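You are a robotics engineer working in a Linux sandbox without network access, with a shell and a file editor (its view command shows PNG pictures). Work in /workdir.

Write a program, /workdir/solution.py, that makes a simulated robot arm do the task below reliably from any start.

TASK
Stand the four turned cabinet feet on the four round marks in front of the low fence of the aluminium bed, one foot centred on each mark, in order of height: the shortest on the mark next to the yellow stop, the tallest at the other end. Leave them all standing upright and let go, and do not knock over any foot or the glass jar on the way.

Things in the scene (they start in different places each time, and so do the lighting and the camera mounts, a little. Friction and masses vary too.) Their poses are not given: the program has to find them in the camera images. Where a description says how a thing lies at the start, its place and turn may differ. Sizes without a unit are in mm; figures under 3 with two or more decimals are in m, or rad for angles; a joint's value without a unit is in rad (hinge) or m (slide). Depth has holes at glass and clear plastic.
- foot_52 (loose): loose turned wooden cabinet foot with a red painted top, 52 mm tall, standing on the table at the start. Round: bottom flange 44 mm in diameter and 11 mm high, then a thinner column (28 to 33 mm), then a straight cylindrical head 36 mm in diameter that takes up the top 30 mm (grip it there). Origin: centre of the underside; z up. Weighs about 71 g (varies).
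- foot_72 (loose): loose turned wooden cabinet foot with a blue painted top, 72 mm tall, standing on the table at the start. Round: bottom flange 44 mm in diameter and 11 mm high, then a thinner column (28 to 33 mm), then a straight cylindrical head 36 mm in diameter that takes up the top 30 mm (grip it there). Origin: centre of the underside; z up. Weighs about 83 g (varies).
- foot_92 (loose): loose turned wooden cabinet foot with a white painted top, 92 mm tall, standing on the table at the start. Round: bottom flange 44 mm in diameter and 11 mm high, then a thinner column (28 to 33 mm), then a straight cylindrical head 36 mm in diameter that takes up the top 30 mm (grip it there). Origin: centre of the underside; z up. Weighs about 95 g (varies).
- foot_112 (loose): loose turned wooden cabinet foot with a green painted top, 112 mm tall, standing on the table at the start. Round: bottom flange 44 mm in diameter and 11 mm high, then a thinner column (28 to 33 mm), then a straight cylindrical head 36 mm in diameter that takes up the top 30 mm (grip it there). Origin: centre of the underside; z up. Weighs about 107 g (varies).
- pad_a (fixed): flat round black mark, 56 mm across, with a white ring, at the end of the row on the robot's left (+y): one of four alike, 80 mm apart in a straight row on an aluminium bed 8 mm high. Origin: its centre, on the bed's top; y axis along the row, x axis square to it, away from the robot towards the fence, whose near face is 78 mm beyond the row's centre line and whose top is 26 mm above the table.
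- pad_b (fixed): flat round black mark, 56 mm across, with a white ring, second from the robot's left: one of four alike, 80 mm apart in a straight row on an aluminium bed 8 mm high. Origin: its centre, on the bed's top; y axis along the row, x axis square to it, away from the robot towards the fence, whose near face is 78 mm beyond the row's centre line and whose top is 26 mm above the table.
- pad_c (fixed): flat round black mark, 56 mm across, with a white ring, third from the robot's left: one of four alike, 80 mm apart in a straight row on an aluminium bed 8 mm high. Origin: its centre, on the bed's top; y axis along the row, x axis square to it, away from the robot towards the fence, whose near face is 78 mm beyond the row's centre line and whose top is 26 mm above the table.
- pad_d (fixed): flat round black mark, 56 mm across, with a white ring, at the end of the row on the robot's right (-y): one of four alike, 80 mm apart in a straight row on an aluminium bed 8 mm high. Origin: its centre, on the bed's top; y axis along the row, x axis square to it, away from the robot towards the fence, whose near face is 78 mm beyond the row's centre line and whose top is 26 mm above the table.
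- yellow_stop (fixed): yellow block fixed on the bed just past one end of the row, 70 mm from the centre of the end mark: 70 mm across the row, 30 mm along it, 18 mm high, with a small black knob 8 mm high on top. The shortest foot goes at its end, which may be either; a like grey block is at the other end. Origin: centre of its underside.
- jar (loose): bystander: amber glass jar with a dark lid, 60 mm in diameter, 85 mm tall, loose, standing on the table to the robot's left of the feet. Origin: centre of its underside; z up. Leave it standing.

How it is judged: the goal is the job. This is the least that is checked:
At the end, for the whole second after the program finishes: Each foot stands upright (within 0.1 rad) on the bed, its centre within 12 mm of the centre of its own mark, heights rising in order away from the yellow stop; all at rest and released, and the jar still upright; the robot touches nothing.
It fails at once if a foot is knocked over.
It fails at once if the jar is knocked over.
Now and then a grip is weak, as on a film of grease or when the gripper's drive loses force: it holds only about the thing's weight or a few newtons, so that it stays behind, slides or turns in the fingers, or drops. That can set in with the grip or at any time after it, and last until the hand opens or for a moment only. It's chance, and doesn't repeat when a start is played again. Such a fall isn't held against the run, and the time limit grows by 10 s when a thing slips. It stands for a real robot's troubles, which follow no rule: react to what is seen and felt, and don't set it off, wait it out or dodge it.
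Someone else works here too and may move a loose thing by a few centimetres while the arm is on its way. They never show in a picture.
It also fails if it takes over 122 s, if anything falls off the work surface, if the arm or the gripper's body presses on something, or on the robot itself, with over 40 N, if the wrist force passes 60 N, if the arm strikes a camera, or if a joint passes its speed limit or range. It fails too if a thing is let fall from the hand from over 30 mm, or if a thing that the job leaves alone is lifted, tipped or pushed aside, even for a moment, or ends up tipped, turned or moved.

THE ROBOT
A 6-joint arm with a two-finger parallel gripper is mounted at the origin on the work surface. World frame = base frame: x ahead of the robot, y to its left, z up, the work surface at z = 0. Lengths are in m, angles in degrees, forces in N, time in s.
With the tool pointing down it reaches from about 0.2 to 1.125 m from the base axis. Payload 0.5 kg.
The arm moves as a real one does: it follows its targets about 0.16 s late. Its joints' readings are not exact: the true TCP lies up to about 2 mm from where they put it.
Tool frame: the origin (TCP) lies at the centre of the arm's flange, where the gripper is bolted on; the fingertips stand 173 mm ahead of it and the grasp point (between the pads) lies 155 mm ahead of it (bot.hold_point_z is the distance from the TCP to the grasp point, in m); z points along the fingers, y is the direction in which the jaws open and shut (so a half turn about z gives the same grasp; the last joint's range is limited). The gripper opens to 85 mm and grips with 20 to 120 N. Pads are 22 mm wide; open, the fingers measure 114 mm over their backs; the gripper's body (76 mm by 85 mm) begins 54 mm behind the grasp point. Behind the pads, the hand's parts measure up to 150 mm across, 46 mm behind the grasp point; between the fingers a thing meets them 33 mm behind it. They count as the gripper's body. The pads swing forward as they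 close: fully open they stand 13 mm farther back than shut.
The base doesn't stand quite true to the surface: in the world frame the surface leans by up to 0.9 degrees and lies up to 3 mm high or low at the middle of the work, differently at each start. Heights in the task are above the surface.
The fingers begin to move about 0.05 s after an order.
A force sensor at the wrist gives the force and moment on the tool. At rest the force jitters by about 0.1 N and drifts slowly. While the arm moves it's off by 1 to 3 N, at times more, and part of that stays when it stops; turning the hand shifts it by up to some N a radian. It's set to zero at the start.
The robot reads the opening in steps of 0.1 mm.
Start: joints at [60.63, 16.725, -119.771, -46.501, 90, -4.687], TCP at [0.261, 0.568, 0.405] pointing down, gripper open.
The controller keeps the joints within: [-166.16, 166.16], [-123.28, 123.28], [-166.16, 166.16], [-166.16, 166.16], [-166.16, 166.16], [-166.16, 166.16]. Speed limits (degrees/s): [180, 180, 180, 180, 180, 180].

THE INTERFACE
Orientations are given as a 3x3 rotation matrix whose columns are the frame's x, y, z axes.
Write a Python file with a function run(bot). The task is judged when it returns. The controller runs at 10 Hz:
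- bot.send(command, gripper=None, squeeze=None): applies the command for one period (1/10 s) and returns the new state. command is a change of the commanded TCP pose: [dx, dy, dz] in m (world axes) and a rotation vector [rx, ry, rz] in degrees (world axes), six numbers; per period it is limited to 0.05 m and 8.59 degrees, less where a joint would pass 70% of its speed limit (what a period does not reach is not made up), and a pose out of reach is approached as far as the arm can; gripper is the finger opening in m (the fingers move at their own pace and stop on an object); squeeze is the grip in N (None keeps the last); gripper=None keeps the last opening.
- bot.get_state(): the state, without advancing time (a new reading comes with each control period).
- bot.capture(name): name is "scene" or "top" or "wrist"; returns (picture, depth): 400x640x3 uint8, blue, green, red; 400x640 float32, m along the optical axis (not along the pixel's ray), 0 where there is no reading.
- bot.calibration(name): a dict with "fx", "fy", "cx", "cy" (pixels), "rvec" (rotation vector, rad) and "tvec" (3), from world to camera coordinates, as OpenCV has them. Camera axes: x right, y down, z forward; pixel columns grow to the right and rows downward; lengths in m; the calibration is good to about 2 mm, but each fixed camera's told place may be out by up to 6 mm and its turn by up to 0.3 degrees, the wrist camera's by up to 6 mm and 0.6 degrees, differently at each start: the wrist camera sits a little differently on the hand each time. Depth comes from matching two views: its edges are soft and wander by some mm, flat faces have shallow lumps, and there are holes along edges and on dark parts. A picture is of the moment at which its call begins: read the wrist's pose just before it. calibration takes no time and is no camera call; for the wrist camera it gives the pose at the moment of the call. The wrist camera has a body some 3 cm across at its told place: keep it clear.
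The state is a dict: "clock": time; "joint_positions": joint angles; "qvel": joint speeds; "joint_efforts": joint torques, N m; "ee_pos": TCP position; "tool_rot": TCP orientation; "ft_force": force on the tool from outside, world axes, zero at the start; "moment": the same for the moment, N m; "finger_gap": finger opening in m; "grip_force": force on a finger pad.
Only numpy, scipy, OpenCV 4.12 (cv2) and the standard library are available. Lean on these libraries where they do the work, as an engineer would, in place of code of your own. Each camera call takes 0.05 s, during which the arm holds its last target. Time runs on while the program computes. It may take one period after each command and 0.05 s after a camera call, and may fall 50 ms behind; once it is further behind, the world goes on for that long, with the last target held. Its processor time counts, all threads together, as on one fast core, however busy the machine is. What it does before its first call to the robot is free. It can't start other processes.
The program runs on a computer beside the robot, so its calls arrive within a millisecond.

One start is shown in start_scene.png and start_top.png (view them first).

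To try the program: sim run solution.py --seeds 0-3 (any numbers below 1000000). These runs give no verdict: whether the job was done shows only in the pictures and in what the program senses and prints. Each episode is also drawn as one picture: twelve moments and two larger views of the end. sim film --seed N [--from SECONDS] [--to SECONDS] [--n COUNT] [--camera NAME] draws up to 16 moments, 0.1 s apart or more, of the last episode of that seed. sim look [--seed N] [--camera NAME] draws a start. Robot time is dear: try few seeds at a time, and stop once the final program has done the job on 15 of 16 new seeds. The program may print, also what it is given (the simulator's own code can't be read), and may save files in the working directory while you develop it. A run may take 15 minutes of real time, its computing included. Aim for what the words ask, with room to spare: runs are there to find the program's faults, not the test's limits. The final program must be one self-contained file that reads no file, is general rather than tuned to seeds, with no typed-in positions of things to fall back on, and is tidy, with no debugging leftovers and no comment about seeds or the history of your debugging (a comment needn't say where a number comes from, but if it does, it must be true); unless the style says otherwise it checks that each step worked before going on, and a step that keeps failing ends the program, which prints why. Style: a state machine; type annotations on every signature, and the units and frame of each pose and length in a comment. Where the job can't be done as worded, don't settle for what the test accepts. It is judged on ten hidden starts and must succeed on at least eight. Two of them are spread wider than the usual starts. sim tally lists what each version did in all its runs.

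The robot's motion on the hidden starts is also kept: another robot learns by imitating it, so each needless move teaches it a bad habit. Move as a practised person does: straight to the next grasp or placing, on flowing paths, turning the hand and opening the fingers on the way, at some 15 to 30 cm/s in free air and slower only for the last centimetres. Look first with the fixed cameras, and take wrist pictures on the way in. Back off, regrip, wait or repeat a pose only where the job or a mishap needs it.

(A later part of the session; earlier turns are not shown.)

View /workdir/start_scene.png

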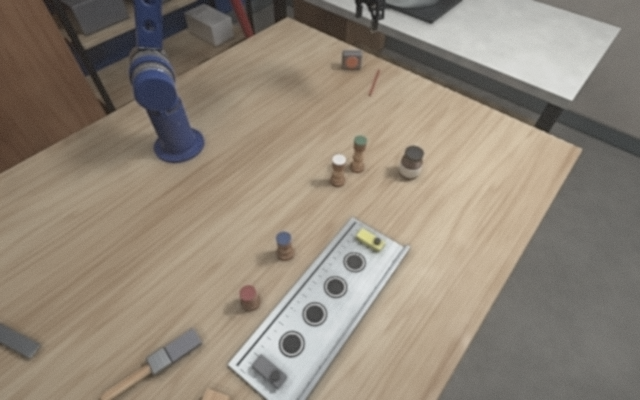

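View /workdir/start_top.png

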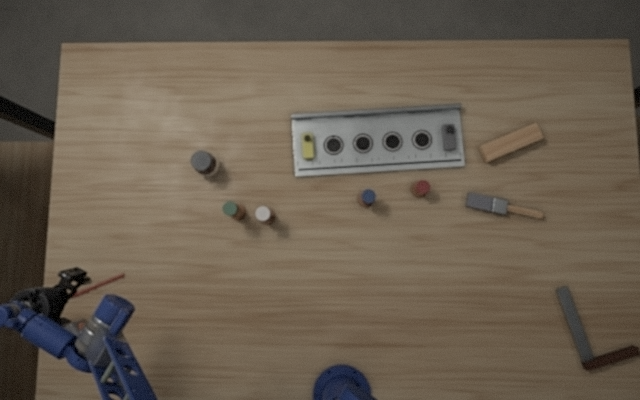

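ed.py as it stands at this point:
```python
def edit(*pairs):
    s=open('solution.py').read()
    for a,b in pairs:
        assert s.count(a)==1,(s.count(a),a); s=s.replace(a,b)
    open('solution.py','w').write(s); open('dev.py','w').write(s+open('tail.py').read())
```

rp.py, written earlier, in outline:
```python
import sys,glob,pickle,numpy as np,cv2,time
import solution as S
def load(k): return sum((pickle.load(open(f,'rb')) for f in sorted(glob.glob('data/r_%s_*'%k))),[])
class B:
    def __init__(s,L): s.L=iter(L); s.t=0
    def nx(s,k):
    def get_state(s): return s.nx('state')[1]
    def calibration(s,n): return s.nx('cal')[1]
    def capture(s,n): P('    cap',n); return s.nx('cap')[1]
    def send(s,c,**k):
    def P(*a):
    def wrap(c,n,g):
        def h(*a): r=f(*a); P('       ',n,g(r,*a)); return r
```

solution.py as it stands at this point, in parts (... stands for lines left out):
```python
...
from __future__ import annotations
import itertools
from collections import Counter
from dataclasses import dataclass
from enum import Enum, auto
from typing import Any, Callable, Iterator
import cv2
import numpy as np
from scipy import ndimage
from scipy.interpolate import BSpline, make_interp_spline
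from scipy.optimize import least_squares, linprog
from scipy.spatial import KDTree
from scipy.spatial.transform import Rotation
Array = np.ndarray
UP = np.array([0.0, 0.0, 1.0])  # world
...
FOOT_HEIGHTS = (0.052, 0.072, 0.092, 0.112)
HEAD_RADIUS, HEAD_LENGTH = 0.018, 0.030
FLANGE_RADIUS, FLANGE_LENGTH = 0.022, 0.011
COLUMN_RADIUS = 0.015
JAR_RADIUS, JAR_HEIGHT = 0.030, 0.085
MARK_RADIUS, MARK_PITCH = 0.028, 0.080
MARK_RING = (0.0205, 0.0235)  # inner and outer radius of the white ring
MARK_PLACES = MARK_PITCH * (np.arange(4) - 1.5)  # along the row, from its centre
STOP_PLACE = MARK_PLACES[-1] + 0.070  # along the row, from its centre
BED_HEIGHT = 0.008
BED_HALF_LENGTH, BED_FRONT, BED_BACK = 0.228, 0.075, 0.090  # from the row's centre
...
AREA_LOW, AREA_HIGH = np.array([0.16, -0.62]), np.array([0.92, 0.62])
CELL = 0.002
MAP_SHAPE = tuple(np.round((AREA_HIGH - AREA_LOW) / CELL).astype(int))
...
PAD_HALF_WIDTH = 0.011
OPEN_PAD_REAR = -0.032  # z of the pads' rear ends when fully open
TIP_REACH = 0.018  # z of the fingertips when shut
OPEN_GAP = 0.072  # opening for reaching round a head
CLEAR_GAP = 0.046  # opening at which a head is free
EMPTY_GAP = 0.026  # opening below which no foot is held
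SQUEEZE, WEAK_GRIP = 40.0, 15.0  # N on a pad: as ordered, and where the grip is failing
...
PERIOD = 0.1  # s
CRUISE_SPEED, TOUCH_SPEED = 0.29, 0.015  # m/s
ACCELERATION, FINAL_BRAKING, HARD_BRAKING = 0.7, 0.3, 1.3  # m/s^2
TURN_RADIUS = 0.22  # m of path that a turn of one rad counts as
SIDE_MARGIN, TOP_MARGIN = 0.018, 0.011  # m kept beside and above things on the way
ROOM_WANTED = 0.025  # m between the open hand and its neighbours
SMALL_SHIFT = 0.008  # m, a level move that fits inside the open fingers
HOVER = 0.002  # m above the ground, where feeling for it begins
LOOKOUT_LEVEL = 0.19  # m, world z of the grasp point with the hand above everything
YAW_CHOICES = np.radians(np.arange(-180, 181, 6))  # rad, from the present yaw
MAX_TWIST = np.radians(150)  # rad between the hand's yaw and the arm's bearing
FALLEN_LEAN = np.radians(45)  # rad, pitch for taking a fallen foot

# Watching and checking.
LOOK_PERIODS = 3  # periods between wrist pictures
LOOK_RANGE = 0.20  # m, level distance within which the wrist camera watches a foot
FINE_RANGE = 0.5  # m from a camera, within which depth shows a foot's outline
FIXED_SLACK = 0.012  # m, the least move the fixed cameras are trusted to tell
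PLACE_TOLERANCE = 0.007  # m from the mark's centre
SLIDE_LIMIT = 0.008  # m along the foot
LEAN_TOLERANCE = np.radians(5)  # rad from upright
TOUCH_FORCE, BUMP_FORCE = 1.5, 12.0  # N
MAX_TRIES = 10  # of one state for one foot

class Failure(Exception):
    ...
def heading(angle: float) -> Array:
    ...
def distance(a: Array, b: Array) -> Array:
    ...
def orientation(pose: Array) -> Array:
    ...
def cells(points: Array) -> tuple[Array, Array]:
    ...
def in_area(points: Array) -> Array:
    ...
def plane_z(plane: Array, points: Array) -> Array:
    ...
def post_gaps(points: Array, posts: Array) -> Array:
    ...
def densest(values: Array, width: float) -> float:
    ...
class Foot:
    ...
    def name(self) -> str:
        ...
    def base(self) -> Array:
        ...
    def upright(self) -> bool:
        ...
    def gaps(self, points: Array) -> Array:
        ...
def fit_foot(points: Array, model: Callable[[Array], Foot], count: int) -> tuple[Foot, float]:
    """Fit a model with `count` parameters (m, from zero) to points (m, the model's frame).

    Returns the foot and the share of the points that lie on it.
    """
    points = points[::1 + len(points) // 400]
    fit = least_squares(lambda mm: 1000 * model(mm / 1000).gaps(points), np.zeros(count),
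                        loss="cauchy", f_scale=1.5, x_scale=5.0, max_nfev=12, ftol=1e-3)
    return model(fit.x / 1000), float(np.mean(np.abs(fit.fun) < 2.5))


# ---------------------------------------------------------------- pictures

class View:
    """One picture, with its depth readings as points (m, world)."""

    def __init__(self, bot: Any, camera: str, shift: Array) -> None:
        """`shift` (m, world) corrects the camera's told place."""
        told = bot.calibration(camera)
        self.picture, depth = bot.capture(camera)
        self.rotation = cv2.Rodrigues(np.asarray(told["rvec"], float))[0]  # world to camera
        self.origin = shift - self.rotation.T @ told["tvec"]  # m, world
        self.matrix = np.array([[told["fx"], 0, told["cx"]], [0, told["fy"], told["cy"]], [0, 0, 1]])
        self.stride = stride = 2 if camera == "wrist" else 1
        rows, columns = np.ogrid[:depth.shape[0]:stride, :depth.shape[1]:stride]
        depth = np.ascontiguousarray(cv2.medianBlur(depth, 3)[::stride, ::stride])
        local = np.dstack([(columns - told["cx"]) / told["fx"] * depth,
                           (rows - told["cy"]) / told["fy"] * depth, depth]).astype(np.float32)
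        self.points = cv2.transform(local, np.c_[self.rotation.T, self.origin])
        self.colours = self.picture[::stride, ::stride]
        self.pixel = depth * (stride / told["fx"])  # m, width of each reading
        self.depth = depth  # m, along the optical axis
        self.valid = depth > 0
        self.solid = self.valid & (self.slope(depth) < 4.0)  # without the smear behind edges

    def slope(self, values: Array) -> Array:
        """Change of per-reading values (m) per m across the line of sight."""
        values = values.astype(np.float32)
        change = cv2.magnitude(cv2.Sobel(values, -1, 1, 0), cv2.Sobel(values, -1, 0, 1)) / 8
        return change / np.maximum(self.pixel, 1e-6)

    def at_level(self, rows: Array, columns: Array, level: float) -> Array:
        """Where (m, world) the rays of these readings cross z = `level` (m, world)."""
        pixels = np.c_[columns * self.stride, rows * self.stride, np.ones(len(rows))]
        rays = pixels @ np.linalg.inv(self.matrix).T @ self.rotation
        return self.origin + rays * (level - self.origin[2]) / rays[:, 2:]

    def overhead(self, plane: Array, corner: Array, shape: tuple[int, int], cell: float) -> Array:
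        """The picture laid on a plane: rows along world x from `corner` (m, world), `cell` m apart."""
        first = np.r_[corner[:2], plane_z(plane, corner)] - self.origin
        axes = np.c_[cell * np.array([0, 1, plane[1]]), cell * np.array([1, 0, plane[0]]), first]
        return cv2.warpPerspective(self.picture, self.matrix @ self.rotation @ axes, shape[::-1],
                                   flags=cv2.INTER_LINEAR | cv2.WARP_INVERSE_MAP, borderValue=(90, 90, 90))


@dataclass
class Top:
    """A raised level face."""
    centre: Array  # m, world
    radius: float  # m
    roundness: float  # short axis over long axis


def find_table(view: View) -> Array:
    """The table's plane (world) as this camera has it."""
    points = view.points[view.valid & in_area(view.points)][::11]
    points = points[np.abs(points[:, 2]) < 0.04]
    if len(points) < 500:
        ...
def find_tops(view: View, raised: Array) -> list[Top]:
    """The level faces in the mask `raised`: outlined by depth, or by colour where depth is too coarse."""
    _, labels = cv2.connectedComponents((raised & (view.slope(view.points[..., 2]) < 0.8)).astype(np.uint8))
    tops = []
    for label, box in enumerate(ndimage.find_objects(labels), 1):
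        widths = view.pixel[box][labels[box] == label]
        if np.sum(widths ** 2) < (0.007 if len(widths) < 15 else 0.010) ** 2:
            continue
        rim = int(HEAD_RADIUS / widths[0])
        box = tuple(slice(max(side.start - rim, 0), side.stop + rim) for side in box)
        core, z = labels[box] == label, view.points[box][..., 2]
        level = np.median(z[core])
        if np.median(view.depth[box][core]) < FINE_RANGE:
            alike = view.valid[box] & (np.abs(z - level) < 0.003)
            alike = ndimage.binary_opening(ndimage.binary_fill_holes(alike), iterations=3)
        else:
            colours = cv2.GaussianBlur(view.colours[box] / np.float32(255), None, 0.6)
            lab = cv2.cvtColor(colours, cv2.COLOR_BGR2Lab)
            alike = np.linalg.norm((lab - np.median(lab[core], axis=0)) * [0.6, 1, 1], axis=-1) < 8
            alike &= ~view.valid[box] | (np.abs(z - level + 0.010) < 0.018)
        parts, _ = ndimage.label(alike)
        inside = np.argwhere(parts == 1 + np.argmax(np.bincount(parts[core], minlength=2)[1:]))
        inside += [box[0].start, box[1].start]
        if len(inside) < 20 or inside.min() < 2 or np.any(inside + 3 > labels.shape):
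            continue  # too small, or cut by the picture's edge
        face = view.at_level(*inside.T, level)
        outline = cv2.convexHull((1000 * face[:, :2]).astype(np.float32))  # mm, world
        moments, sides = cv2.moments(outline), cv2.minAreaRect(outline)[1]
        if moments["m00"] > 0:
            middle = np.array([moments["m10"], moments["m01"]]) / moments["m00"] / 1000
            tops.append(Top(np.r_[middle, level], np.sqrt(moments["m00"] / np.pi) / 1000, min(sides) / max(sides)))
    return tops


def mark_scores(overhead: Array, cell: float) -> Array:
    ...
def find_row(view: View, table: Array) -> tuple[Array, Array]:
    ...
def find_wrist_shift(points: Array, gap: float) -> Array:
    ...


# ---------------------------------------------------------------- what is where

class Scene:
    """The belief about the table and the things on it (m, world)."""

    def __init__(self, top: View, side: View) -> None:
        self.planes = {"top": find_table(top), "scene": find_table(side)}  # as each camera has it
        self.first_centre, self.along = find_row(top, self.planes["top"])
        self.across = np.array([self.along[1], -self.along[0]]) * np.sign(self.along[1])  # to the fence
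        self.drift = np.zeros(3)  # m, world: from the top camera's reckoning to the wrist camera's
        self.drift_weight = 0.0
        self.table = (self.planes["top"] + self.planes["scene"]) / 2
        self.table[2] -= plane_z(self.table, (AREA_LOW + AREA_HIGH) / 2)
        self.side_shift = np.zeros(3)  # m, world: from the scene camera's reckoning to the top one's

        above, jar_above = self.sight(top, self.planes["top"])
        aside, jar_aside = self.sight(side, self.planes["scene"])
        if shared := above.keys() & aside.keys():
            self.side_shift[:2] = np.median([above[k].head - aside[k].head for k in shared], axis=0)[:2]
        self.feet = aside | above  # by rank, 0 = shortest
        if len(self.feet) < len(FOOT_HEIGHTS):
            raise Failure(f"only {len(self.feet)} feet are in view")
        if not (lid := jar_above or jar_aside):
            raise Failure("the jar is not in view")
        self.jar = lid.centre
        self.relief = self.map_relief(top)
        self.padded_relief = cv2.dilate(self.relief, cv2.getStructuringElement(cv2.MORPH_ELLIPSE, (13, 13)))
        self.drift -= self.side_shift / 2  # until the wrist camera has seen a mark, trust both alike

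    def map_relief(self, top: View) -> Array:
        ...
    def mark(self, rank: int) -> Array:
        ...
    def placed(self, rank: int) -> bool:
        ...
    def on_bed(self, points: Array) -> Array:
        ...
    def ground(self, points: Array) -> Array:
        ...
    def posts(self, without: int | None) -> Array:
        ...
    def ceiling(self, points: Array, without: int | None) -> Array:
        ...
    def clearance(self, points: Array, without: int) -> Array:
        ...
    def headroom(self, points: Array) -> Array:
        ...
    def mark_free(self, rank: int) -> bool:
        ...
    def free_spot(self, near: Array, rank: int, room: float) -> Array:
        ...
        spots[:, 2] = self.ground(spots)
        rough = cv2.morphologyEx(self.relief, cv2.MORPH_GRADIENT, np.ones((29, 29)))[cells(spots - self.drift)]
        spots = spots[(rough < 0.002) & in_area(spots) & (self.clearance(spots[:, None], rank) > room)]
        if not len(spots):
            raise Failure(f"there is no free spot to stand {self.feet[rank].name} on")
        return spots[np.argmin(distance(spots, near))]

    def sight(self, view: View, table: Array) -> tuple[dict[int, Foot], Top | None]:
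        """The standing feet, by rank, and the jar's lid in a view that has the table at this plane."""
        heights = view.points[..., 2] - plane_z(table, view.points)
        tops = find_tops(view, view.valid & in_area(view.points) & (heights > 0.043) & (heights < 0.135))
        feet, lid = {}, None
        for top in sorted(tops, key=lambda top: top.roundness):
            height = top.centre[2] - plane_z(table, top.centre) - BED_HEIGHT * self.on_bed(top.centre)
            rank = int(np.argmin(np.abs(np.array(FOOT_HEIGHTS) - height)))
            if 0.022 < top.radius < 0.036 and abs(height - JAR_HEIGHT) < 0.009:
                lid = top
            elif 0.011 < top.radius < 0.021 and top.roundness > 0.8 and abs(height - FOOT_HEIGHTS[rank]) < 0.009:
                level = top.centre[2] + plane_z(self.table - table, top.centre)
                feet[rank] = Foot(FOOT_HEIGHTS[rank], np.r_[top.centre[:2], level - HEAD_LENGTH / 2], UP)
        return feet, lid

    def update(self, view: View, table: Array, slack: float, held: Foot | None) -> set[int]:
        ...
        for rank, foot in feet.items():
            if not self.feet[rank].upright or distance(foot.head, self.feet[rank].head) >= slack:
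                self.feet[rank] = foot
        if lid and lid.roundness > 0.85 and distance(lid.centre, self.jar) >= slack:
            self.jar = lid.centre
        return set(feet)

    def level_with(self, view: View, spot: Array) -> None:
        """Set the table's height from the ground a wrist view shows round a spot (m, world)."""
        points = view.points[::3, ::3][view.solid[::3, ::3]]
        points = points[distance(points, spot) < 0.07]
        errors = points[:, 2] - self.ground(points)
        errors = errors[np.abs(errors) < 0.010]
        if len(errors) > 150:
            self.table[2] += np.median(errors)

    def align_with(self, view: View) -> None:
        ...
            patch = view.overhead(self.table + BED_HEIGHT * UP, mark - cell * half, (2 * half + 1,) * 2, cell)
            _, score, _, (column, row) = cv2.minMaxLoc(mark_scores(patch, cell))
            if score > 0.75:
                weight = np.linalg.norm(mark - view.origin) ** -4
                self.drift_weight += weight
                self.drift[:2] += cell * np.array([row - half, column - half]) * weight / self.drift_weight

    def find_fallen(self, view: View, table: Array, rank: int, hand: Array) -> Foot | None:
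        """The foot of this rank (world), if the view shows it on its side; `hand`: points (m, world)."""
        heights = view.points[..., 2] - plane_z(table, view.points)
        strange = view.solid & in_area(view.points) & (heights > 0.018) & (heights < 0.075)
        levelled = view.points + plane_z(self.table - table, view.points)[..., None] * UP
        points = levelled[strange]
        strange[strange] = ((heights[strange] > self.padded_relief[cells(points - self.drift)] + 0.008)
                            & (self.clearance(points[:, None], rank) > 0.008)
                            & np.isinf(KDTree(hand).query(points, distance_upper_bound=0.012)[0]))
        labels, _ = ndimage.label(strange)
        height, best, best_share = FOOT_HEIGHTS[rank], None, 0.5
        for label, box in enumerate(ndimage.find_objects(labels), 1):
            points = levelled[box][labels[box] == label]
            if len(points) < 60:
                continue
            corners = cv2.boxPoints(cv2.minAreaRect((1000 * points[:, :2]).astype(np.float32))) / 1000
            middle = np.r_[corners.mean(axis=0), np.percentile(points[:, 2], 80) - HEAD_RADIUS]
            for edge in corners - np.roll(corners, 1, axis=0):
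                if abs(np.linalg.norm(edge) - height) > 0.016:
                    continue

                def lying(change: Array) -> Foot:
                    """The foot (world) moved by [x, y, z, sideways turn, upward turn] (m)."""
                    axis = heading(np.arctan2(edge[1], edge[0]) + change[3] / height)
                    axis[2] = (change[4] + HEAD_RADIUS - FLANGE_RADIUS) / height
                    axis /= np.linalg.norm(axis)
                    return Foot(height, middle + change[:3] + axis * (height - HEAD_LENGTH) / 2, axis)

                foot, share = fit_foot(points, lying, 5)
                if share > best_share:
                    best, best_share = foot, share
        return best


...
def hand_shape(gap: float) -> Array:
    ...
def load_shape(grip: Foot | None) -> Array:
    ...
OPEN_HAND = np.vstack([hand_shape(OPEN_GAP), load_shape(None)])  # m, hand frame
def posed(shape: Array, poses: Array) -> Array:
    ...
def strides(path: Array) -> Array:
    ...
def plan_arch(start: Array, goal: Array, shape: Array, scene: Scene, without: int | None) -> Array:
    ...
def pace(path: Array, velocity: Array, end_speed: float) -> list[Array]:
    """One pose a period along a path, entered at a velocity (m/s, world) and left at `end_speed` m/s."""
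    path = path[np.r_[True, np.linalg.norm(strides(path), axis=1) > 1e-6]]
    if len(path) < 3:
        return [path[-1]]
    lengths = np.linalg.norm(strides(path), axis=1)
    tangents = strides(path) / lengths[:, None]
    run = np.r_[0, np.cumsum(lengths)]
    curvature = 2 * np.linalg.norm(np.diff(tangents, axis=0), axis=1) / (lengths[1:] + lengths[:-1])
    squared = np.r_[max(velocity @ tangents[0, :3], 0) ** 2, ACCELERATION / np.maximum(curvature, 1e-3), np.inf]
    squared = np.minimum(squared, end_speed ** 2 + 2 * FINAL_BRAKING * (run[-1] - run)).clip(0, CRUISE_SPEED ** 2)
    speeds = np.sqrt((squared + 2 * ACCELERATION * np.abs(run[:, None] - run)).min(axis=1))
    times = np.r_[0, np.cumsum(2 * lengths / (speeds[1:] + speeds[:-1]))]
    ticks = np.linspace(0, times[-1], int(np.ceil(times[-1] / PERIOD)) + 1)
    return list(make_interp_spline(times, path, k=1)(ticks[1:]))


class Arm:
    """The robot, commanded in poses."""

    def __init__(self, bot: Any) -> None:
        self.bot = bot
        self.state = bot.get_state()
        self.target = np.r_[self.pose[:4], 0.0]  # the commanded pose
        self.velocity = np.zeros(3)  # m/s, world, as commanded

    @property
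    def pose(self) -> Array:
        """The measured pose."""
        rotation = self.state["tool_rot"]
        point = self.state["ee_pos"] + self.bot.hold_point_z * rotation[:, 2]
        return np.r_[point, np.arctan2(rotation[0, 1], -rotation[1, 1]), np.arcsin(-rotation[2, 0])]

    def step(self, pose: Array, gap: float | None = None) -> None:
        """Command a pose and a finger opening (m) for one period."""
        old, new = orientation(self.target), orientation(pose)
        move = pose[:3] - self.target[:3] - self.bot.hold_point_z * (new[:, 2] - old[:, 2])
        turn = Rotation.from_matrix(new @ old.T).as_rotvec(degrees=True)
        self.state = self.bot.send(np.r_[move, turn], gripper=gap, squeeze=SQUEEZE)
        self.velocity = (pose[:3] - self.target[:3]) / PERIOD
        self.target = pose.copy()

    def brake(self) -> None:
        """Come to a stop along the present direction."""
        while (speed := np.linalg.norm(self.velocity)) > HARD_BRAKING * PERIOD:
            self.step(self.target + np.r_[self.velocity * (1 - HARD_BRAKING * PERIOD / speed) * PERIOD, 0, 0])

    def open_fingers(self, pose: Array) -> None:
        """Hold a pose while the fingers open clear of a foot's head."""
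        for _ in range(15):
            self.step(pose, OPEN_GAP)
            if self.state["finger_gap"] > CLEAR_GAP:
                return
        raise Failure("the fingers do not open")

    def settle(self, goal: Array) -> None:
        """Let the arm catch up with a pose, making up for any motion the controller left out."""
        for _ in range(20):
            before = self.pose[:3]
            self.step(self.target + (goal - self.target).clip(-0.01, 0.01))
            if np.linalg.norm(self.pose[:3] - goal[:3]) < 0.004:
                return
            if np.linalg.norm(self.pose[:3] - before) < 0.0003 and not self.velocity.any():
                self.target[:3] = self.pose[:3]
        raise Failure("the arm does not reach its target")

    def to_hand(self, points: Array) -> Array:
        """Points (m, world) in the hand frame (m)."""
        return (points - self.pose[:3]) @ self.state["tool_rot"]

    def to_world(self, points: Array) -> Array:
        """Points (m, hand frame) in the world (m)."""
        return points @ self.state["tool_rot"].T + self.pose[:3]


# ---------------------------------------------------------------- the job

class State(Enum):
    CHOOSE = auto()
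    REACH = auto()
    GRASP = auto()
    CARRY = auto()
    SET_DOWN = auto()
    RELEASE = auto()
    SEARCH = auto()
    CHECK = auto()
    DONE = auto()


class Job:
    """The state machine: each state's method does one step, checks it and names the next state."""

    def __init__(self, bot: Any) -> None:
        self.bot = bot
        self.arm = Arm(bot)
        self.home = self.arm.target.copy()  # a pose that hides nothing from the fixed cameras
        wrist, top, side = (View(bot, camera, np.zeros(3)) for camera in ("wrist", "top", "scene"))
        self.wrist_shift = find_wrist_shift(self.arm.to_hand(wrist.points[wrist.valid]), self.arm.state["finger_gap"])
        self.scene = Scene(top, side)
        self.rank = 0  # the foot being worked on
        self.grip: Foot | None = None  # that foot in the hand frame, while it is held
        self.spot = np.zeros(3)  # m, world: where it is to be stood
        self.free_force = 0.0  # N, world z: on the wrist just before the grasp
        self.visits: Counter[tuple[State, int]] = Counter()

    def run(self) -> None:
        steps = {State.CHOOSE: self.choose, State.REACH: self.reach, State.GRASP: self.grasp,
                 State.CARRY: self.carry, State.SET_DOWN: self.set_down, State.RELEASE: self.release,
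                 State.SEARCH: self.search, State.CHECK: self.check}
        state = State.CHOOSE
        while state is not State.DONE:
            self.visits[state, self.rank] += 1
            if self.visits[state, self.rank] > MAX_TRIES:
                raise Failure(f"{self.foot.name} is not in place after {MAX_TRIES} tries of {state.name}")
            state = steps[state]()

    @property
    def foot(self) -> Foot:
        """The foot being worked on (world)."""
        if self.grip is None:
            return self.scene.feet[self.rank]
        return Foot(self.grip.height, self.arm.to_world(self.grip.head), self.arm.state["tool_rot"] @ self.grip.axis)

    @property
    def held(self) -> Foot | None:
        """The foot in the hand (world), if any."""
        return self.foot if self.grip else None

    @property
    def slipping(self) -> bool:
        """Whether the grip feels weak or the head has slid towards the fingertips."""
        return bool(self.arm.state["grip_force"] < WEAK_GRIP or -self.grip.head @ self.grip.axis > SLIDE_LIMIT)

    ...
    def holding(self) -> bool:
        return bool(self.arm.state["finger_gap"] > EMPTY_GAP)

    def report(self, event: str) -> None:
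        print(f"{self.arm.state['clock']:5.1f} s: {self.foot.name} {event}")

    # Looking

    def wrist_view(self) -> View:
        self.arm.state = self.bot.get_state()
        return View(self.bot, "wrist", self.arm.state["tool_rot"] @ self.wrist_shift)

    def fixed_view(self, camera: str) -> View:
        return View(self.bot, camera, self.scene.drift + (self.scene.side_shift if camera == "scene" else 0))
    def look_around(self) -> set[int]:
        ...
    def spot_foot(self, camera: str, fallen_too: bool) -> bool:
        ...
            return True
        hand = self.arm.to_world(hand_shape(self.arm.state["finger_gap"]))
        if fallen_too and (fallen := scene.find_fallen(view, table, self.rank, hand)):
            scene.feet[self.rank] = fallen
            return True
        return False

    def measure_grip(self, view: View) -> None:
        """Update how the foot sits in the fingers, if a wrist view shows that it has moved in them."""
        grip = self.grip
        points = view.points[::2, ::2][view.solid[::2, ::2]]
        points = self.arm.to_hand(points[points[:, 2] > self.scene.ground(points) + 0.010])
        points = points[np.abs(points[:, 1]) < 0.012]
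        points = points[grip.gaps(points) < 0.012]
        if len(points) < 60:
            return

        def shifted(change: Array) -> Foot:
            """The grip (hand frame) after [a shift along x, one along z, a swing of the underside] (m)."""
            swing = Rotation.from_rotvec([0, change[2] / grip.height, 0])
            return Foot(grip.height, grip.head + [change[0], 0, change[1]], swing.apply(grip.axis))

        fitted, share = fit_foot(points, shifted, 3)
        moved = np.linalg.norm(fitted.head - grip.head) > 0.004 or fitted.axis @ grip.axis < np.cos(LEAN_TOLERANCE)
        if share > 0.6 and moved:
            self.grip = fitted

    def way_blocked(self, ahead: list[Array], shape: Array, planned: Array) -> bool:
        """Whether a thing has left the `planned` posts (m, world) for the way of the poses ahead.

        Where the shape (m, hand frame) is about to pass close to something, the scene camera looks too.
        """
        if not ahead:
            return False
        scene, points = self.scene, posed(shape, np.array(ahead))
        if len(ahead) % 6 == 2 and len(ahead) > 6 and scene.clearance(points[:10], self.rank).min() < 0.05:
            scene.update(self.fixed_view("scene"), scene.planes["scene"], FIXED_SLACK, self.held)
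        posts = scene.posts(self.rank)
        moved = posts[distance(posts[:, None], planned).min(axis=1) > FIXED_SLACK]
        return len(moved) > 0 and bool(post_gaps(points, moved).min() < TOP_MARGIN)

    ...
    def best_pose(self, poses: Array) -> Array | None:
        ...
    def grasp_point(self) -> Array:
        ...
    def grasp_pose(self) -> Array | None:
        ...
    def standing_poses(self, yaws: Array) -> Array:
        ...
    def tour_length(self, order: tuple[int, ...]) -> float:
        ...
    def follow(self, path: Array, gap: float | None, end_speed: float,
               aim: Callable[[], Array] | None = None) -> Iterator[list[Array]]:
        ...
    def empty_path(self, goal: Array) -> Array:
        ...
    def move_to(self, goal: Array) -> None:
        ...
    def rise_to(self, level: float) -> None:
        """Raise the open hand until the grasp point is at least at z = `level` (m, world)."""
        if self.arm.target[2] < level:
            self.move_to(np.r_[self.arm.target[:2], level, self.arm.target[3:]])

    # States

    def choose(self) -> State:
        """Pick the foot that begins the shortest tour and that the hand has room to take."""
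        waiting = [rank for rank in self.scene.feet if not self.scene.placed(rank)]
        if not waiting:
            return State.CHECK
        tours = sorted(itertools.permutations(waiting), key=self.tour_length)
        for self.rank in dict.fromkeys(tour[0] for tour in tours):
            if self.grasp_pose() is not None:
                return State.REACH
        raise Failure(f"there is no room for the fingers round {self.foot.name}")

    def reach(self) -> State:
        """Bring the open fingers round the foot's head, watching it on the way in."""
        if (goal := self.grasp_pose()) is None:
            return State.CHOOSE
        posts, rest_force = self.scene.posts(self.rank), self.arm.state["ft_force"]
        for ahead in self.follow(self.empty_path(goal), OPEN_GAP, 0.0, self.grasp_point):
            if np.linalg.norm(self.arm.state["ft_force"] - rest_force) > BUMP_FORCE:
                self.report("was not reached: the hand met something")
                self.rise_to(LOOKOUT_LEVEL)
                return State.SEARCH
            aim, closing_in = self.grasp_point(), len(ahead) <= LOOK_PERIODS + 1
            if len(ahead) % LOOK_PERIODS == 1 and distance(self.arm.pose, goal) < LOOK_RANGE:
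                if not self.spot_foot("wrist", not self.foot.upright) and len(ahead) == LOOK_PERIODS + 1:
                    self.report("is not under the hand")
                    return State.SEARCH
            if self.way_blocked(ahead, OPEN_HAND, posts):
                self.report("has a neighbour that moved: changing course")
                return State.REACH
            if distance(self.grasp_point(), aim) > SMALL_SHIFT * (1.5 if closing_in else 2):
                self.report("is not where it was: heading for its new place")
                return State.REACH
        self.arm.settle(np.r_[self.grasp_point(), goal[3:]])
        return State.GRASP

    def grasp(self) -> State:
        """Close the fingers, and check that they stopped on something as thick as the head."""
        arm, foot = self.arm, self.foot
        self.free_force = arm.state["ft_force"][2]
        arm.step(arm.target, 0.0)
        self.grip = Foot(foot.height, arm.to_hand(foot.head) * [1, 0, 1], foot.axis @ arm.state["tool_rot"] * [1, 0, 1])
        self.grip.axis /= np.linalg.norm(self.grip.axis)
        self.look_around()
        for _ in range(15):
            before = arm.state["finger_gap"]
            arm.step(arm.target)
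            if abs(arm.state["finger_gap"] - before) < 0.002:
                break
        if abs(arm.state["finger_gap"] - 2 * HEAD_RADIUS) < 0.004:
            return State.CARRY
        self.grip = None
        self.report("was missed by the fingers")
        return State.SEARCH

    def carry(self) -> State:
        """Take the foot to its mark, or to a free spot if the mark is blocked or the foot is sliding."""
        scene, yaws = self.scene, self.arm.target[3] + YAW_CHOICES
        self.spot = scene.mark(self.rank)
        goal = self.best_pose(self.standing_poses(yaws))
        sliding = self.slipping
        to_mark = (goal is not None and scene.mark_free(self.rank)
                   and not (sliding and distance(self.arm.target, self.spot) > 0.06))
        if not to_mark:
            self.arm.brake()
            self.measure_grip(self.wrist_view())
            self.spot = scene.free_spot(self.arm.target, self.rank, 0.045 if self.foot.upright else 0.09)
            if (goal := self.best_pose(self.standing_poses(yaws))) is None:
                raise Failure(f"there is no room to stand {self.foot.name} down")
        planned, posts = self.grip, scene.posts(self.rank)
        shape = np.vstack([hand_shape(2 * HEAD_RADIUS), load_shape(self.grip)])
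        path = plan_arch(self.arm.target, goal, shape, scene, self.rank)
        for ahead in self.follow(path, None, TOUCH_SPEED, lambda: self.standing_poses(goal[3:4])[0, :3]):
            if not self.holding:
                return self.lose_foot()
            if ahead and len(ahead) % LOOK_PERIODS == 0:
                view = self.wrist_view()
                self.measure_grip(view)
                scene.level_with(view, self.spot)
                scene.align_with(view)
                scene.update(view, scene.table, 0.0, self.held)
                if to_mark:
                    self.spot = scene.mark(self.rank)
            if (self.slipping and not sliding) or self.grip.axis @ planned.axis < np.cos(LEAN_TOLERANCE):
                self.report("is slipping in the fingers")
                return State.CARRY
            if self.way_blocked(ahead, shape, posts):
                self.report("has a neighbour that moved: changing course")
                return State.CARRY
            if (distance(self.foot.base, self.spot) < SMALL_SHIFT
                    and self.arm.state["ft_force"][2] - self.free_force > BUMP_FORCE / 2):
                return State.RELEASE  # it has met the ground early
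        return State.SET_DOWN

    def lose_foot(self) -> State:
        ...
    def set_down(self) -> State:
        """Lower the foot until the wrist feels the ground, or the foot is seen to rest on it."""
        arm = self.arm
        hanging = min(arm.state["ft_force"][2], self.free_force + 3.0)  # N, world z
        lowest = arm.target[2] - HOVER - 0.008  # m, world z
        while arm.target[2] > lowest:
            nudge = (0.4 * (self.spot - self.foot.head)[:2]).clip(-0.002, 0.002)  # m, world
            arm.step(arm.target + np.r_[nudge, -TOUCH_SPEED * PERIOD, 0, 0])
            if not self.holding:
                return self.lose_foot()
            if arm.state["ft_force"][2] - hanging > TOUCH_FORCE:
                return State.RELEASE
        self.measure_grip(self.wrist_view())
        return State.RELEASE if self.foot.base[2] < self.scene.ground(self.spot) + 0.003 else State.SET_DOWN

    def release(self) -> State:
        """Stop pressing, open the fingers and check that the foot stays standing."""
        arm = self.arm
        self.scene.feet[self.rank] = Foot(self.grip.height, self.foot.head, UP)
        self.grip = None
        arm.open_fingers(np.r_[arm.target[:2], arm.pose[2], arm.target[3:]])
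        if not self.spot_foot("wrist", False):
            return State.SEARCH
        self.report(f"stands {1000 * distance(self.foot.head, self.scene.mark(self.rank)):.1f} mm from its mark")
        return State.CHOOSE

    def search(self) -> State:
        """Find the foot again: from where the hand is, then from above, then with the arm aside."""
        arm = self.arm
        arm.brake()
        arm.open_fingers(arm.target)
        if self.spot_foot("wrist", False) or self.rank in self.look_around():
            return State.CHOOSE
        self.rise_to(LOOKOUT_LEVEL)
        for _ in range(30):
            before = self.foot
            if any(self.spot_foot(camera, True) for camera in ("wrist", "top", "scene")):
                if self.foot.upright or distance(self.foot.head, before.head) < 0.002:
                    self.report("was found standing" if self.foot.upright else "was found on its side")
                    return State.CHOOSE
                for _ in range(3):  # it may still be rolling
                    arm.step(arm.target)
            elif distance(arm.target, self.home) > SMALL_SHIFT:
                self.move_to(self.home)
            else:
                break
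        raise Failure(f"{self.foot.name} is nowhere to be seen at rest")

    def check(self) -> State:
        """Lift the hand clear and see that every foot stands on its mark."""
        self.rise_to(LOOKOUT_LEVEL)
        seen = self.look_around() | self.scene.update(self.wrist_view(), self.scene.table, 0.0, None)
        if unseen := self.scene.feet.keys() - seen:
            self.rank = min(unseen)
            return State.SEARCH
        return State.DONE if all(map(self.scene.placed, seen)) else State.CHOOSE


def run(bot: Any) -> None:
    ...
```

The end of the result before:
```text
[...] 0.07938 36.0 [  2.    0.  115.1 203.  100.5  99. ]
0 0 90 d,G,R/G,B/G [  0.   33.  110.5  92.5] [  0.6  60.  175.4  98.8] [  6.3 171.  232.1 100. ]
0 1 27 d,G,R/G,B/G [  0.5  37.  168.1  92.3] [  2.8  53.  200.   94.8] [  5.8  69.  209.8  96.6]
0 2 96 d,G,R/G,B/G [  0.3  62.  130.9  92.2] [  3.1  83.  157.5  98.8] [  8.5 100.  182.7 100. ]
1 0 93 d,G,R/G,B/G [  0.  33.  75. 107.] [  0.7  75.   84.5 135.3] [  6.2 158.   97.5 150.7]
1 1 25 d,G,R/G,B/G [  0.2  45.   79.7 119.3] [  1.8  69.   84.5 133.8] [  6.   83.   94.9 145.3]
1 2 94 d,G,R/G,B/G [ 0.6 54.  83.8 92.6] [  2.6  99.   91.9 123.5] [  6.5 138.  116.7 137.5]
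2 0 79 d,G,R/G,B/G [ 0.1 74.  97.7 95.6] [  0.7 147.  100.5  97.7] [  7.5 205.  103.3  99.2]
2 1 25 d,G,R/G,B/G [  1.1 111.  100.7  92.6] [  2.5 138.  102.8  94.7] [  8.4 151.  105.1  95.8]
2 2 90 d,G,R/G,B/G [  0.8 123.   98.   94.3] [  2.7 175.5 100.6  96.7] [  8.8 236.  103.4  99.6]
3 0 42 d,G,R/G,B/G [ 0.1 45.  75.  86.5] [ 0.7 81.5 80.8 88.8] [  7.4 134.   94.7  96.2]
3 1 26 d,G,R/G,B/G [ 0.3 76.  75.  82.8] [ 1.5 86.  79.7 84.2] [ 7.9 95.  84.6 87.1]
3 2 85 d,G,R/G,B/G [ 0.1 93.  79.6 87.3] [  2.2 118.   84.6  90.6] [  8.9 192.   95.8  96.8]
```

```bash
cd /workdir; python3 - <<'E'
from ed import edit
s=open('solution.py').read()
def between(a,b): i=s.index(a); return s[i:s.index(b,i)]
edit(
("    roundness: float  # short axis over long axis\n",'''    roundness: float  # short axis over long axis
    colour: Array  # blue, green, red, 0 to 255

    def painted_as(self, rank: int) -> bool:
        """Whether the colour could be that foot's: red, blue, white or green."""
        blue, green, red = self.colour
        return bool((red > 1.1 * green, blue > red, green > 70 and blue > 0.8 * red, green > red)[rank])
'''),
("            tops.append(Top(np.r_[middle, level], np.sqrt(moments[\"m00\"] / np.pi) / 1000, min(sides) / max(sides)))",
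"""            tops.append(Top(np.r_[middle, level], np.sqrt(moments["m00"] / np.pi) / 1000,
                            min(sides) / max(sides), np.median(view.colours[box][core], axis=0)))"""),
("        told = bot.calibration(camera)\n","        self.camera = camera\n        told = bot.calibration(camera)\n"),
("if np.median(view.depth[box][core]) < FINE_RANGE:",'if view.camera == "wrist":'),
("        self.depth = depth  # m, along the optical axis\n",""),
("FINE_RANGE = 0.5  # m from a camera, within which depth shows a foot's outline\n",""),
("def __init__(self, top: View, side: View) -> None:\n",'def __init__(self, top: View, side: View, hand: Array) -> None:\n        """Survey the table with the two fixed cameras; `hand`: points (m, world) on the hand."""\n'),
(between("        above, jar_above =","        self.relief = self.map"),
'''        self.feet: dict[int, Foot] = {}  # by rank, 0 = shortest
        self.jar = np.full(3, np.inf)  # m, world: centre of its lid
        aside, jar_aside = self.sight(side, self.planes["scene"], hand)
        above, jar_above = self.sight(top, self.planes["top"], hand)
        if shared := above.keys() & aside.keys():
            self.side_shift[:2] = np.median([above[k].head - aside[k].head for k in shared], axis=0)[:2]
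        self.feet = aside | above
        if len(self.feet) < len(FOOT_HEIGHTS):
            raise Failure(f"only {len(self.feet)} feet are in view")
        if not (lid := jar_above or jar_aside):
            raise Failure("the jar is not in view")
        self.jar = lid.centre
'''),
(between("    def sight(","    def level_with("),
'''    def sight(self, view: View, table: Array, hand: Array) -> tuple[dict[int, Foot], Top | None]:
        """The standing feet, by rank, and the jar's lid in a view that has the table at this plane.

        `hand` holds points (m, world) on the hand and its load, which must not be taken for either.
        """
        heights = view.points[..., 2] - plane_z(table, view.points)
        tops = find_tops(view, view.valid & in_area(view.points) & (heights > 0.043) & (heights < 0.135))
        tops = [top for top in tops if np.linalg.norm(hand - top.centre, axis=1).min() > 0.015]
        for top in tops:
            top.centre[2] += plane_z(self.table - table, top.centre)
        lid = min((top for top in tops if 0.021 < top.radius < 0.036
                   and abs(top.centre[2] - self.ground(top.centre) - JAR_HEIGHT) < 0.009
                   and all(distance(top.centre, foot.head) > JAR_RADIUS for foot in self.feet.values())),
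                  key=lambda top: top.colour.sum(), default=None)
        feet = {}
        for top in sorted(tops, key=lambda top: top.roundness):
            misfits = np.abs(top.centre[2] - self.ground(top.centre) - np.array(FOOT_HEIGHTS))
            rank = int(np.argmin(misfits))
            if (misfits[rank] < 0.009 and 0.011 < top.radius < 0.021 and top.roundness > 0.8
                    and distance(top.centre, lid.centre if lid else self.jar) > JAR_RADIUS + 0.010
                    and (top.radius > 0.015 if view.camera == "wrist" else top.painted_as(rank))):
                feet[rank] = Foot(FOOT_HEIGHTS[rank], top.centre - UP * HEAD_LENGTH / 2, UP)
        return feet, lid

    def table_in(self, view: View) -> Array:
        """The table's plane (world) as the camera of this view has it."""
        return self.planes.get(view.camera, self.table)

    def update(self, view: View, hand: Array) -> set[int]:
        """Take over what a view shows and return the ranks seen standing; `hand`: points (m, world)."""
        feet, lid = self.sight(view, self.table_in(view), hand)
        slack = 0.0 if view.camera == "wrist" else FIXED_SLACK
        for rank, foot in feet.items():
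            if not self.feet[rank].upright or distance(foot.head, self.feet[rank].head) >= slack:
                self.feet[rank] = foot
        from_above = view.camera != "scene"  # from the side, the lid runs together with the glass
        if lid and from_above and lid.roundness > 0.85 and distance(lid.centre, self.jar) >= slack:
            self.jar = lid.centre
        return set(feet)

'''),
("def find_fallen(self, view: View, table: Array, rank","def find_fallen(self, view: View, rank"),
("""`hand`: points (m, world).\"\"\"
        heights = view""","""`hand`: points (m, world).\"\"\"
        table = self.table_in(view)
        heights = view"""),
(between("    @property\n    def held(","    @property\n    def slipping"),""),
(between("    def wrist_view(","    def measure_grip("),
'''    def view(self, camera: str) -> View:
        """A new picture, with the camera's place corrected."""
        self.arm.state = self.bot.get_state()
        shifts = {"wrist": self.arm.state["tool_rot"] @ self.wrist_shift, "top": self.scene.drift,
                  "scene": self.scene.drift + self.scene.side_shift}  # m, world
        return View(self.bot, camera, shifts[camera])

    def hand_points(self) -> Array:
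        """Points (m, world) on the hand and along the foot it holds."""
        points = hand_shape(self.arm.state["finger_gap"])
        if self.grip:
            top = self.grip.base + self.grip.height * self.grip.axis
            points = np.vstack([points, np.linspace(self.grip.base, top, 12)])
        return self.arm.to_world(points)

    def look(self, *cameras: str) -> set[int]:
        """Update the scene from these cameras; return the ranks seen standing."""
        return set().union(*(self.scene.update(self.view(camera), self.hand_points()) for camera in cameras))

    def spot_foot(self, camera: str, fallen_too: bool) -> bool:
        """Look for the foot being worked on with one camera, and note where it is."""
        scene, view = self.scene, self.view(camera)
        if camera == "wrist":
            scene.level_with(view, self.foot.head)
            scene.align_with(view)
        if self.rank in scene.update(view, self.hand_points()):
            return True
        if fallen_too and (fallen := scene.find_fallen(view, self.rank, self.hand_points())):
            scene.feet[self.rank] = fallen
            return True
        return False

'''),
('scene.update(self.fixed_view("scene"), scene.planes["scene"], FIXED_SLACK, self.held)','self.look("scene")'),
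("        self.look_around()\n",'        self.look("top", "scene")\n'),
("            self.measure_grip(self.wrist_view())\n            self.spot",'            self.measure_grip(self.view("wrist"))\n            self.spot'),
("                view = self.wrist_view()",'                view = self.view("wrist")'),
("scene.update(view, scene.table, 0.0, self.held)","scene.update(view, self.hand_points())"),
("self.rank in self.look_around()",'self.rank in self.look("top", "scene")'),
("self.look_around() | self.scene.update(self.wrist_view(), self.scene.table, 0.0, None)",'self.look("top", "scene", "wrist")'),
(between("            if arm.state[\"ft_force\"][2] - hanging >","    def release("),
'''            if arm.state["ft_force"][2] - hanging > TOUCH_FORCE or (self.slipping and self.seen_grounded()):
                return State.RELEASE
        return State.RELEASE if self.seen_grounded() else State.SET_DOWN

    def seen_grounded(self) -> bool:
        """Whether the wrist camera shows the held foot's underside down at the ground."""
        self.measure_grip(self.view("wrist"))
        return bool(self.foot.base[2] < self.scene.ground(self.spot) + HOVER)

'''),
# survey becomes a state with retries
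("class State(Enum):\n","class State(Enum):\n    SURVEY = auto()\n"),
(between("        wrist, top, side = (View(bot","        self.rank = 0"),""),
('''names the next state."""
''','''names the next state."""

    scene: Scene  # set by the survey
    wrist_shift: Array  # m, hand frame: the wrist camera's mounting error, set by the survey
'''),
(between("        steps = {State.CHOOSE","        while state is not"),
'''        steps = {State.SURVEY: self.survey, State.CHOOSE: self.choose, State.REACH: self.reach,
                 State.GRASP: self.grasp, State.CARRY: self.carry, State.SET_DOWN: self.set_down,
                 State.RELEASE: self.release, State.SEARCH: self.search, State.CHECK: self.check}
        state = State.SURVEY
'''),
("    def choose(self)",'''    def survey(self) -> State:
        """Find everything with the fixed cameras, and the wrist camera's place from the fingers."""
        wrist, top, side = (View(self.bot, camera, np.zeros(3)) for camera in ("wrist", "top", "scene"))
        try:
            fingers = self.arm.to_hand(wrist.points[wrist.valid])
            self.wrist_shift = find_wrist_shift(fingers, self.arm.state["finger_gap"])
            self.scene = Scene(top, side, self.hand_points())
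        except Failure:
            if self.visits[State.SURVEY, self.rank] == MAX_TRIES:
                raise
            return State.SURVEY
        return State.CHOOSE

    def choose(self)'''),
("        if (goal := self.grasp_pose()) is None:","        if self.scene.placed(self.rank) or (goal := self.grasp_pose()) is None:"),
)
E
rm data/r_*; sim run dev.py --seeds 9-16 | grep -v drawn
```

```text
seed 9: ran (28.76 s, 0.06 s of it while the program computed)
  peaks (forces smoothed over 0.04 s; joint_speed as a share of its limit): {'wrist_N': 6.75, 'joint_speed': 0.33}; upsets: ['foot_52 was moved 22 mm at 1.5 s']
  printed:
      1.9 s: foot_52 is not where it was: heading for its new place
      6.9 s: foot_52 stands 2.7 mm from its mark
     13.2 s: foot_72 stands 2.8 mm from its mark
     19.7 s: foot_92 stands 2.3 mm from its mark
     26.2 s: foot_112 stands 2.5 mm from its mark
    Done: all four feet stand on their marks.
    log 0.07938 end 27.4
seed 10: ran (26.37 s, 0.07 s of it while the program computed)
  peaks (forces smoothed over 0.04 s; joint_speed as a share of its limit): {'wrist_N': 7.33, 'joint_speed': 0.18}
  printed:
      6.5 s: foot_92 stands 1.6 mm from its mark
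     12.1 s: foot_112 stands 1.6 mm from its mark
     18.4 s: foot_52 stands 2.1 mm from its mark
     23.7 s: foot_72 stands 3.2 mm from its mark
    Done: all four feet stand on their marks.
    log 0.04294 end 25.0
seed 11: ran (29.2 s, 0.15 s of it while the program computed)
  peaks (forces smoothed over 0.04 s; joint_speed as a share of its limit): {'wrist_N': 5.49, 'joint_speed': 0.18}
  printed:
      6.8 s: foot_72 stands 2.3 mm from its mark
      9.8 s: foot_92 is slipping in the fingers
     10.6 s: foot_92 stands 141.1 mm from its mark
     14.2 s: foot_92 stands 2.1 mm from its mark
     19.8 s: foot_52 stands 2.0 mm from its mark
     26.6 s: foot_112 stands 2.0 mm from its mark
    Done: all four feet stand on their marks.
    log 0.08323 end 27.8
seed 12: ran (26.59 s, 0.14 s of it while the program computed)
  peaks (forces smoothed over 0.04 s; joint_speed as a share of its limit): {'wrist_N': 6.0, 'joint_speed': 0.19}
  printed:
      6.2 s: foot_92 stands 2.1 mm from its mark
     12.6 s: foot_52 stands 2.3 mm from its mark
     17.9 s: foot_72 stands 2.5 mm from its mark
     24.1 s: foot_112 stands 2.9 mm from its mark
    Done: all four feet stand on their marks.
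    log 0.05962 end 25.1
seed 13: ran (29.04 s, 0.09 s of it while the program computed)
  peaks (forces smoothed over 0.04 s; joint_speed as a share of its limit): {'wrist_N': 6.5, 'joint_speed': 0.19}; upsets: ['foot_52 was moved 32 mm at 2.0 s']
  printed:
      3.9 s: foot_92 is slipping in the fingers
      4.9 s: foot_92 stands 328.8 mm from its mark
      8.8 s: foot_92 stands 2.8 mm from its mark
     15.1 s: foot_112 stands 1.8 mm from its mark
     21.1 s: foot_72 stands 1.6 mm from its mark
     26.2 s: foot_52 stands 1.9 mm from its mark
    Done: all four feet stand on their marks.
    log 0.07674 end 27.6
seed 14: ran (28.58 s, 0.13 s of it while the program computed)
  peaks (forces smoothed over 0.04 s; joint_speed as a share of its limit): {'wrist_N': 6.95, 'joint_speed': 0.18}
  printed:
      6.7 s: foot_72 stands 1.5 mm from its mark
     12.8 s: foot_52 stands 1.7 mm from its mark
     18.8 s: foot_92 stands 1.4 mm from its mark
     26.1 s: foot_112 stands 2.0 mm from its mark
    Done: all four feet stand on their marks.
    log 0.05145 end 27.1
seed 15: ran (26.37 s, 0.07 s of it while the program computed)
  peaks (forces smoothed over 0.04 s; joint_speed as a share of its limit): {'wrist_N': 15.87, 'joint_speed': 0.18}
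  printed:
      6.8 s: foot_92 stands 1.8 mm from its mark
     12.6 s: foot_112 stands 1.0 mm from its mark
     18.2 s: foot_52 stands 2.4 mm from its mark
     23.7 s: foot_72 stands 2.8 mm from its mark
    Done: all four feet stand on their marks.
    log 0.07615 end 25.0
seed 16: ran (26.47 s, 0.07 s of it while the program computed)
  peaks (forces smoothed over 0.04 s; joint_speed as a share of its limit): {'wrist_N': 8.01, 'joint_speed': 0.26}; upsets: ['foot_52 was moved 20 mm at 2.0 s']
  printed:
      6.5 s: foot_72 stands 2.4 mm from its mark
     11.8 s: foot_52 stands 2.6 mm from its mark
     18.1 s: foot_92 stands 1.4 mm from its mark
     24.0 s: foot_112 stands 2.0 mm from its mark
    Done: all four feet stand on their marks.
    log 0.08672 end 25.1
8 run
```

```bash
cd /workdir; python3 - <<'E'
from rp import *
L=load('0.07615'); n=None
for e in L:
    if e[0]=='note': n=e[1:]
    if e[0]=='send' and np.linalg.norm(e[1]['ft_force'])>5: print(n,round(e[1]['clock'],2),e[1]['ft_force'],e[1]['finger_gap'])
E
cat > drop.py <<'E'

_send=Rec.send
def send(s,c,gripper=None,squeeze=None):
    n=getattr(s,'n',0); note=[e for e in s.log[-200:] if e[0]=='note'][-1]
    if not hasattr(s,'k'): s.k=int(s.b.calibration('top')['tvec'][0]*1e5)%4
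    if n or (note[1:]==('carry',s.k) and np.hypot(*c[:2])>.022): s.n=n=n+1
    if n in(1,2,3): gripper=.07
    if n==4 and gripper is None: gripper=0.
    return _send(s,c,gripper,squeeze)
Rec.send=send
E
cat dev.py drop.py > dev_drop.py; rm data/r_*; sim run dev_drop.py --seeds 10-13 | grep -v peaks
```

```text
('set_down', 2) 6.55 [-3.1  0.9 14.3] 0.03498
('set_down', 3) 12.35 [-1.5  1.5  6.2] 0.03498
('set_down', 0) 18.0 [-1.6  0.3  6. ] 0.03498
('set_down', 1) 23.5 [-1.3  0.5  7. ] 0.03498
seed 10: ran (30.07 s, 0.07 s of it while the program computed)
  printed:
      6.5 s: foot_92 stands 1.6 mm from its mark
     12.1 s: foot_112 stands 1.6 mm from its mark
     18.4 s: foot_52 stands 2.1 mm from its mark
     21.9 s: foot_72 is slipping in the fingers
     22.4 s: foot_72 is slipping in the fingers
     22.6 s: foot_72 slipped out of the fingers
     27.4 s: foot_72 stands 2.0 mm from its mark
    Done: all four feet stand on their marks.
    log 0.04294 end 28.7
seed 11: ran (19.07 s, 0.07 s of it while the program computed)
  printed:
      6.8 s: foot_72 stands 2.3 mm from its mark
     10.3 s: foot_92 is slipping in the fingers
     11.1 s: foot_92 slipped out of the fingers
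     12.8 s: foot_92 was found on its side
    Stopped: the arm does not reach its target.
    log 0.08323 end 17.7
seed 12: ran (30.43 s, 0.13 s of it while the program computed)
  printed:
      3.6 s: foot_92 is slipping in the fingers
      5.2 s: foot_92 is not where it was: heading for its new place
     10.0 s: foot_92 stands 2.4 mm from its mark
     16.4 s: foot_52 stands 2.4 mm from its mark
     21.8 s: foot_72 stands 2.5 mm from its mark
     27.9 s: foot_112 stands 2.0 mm from its mark
    Done: all four feet stand on their marks.
    log 0.05962 end 29.0
seed 13: ran (30.97 s, 0.07 s of it while the program computed)
  printed:
      6.7 s: foot_92 stands 2.1 mm from its mark
     12.9 s: foot_112 stands 2.1 mm from its mark
     16.9 s: foot_72 is slipping in the fingers
     17.6 s: foot_72 slipped out of the fingers
     22.9 s: foot_72 stands 2.7 mm from its mark
     28.2 s: foot_52 stands 2.8 mm from its mark
    Done: all four feet stand on their marks.
    log 0.07674 end 29.6
seed 10 drawn, picture: /workdir/pics/film_32_10.png
seed 11 drawn, picture: /workdir/pics/film_32_11.png
seed 12 drawn, picture: /workdir/pics/film_32_12.png
seed 13 drawn, picture: /workdir/pics/film_32_13.png
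4 run
```

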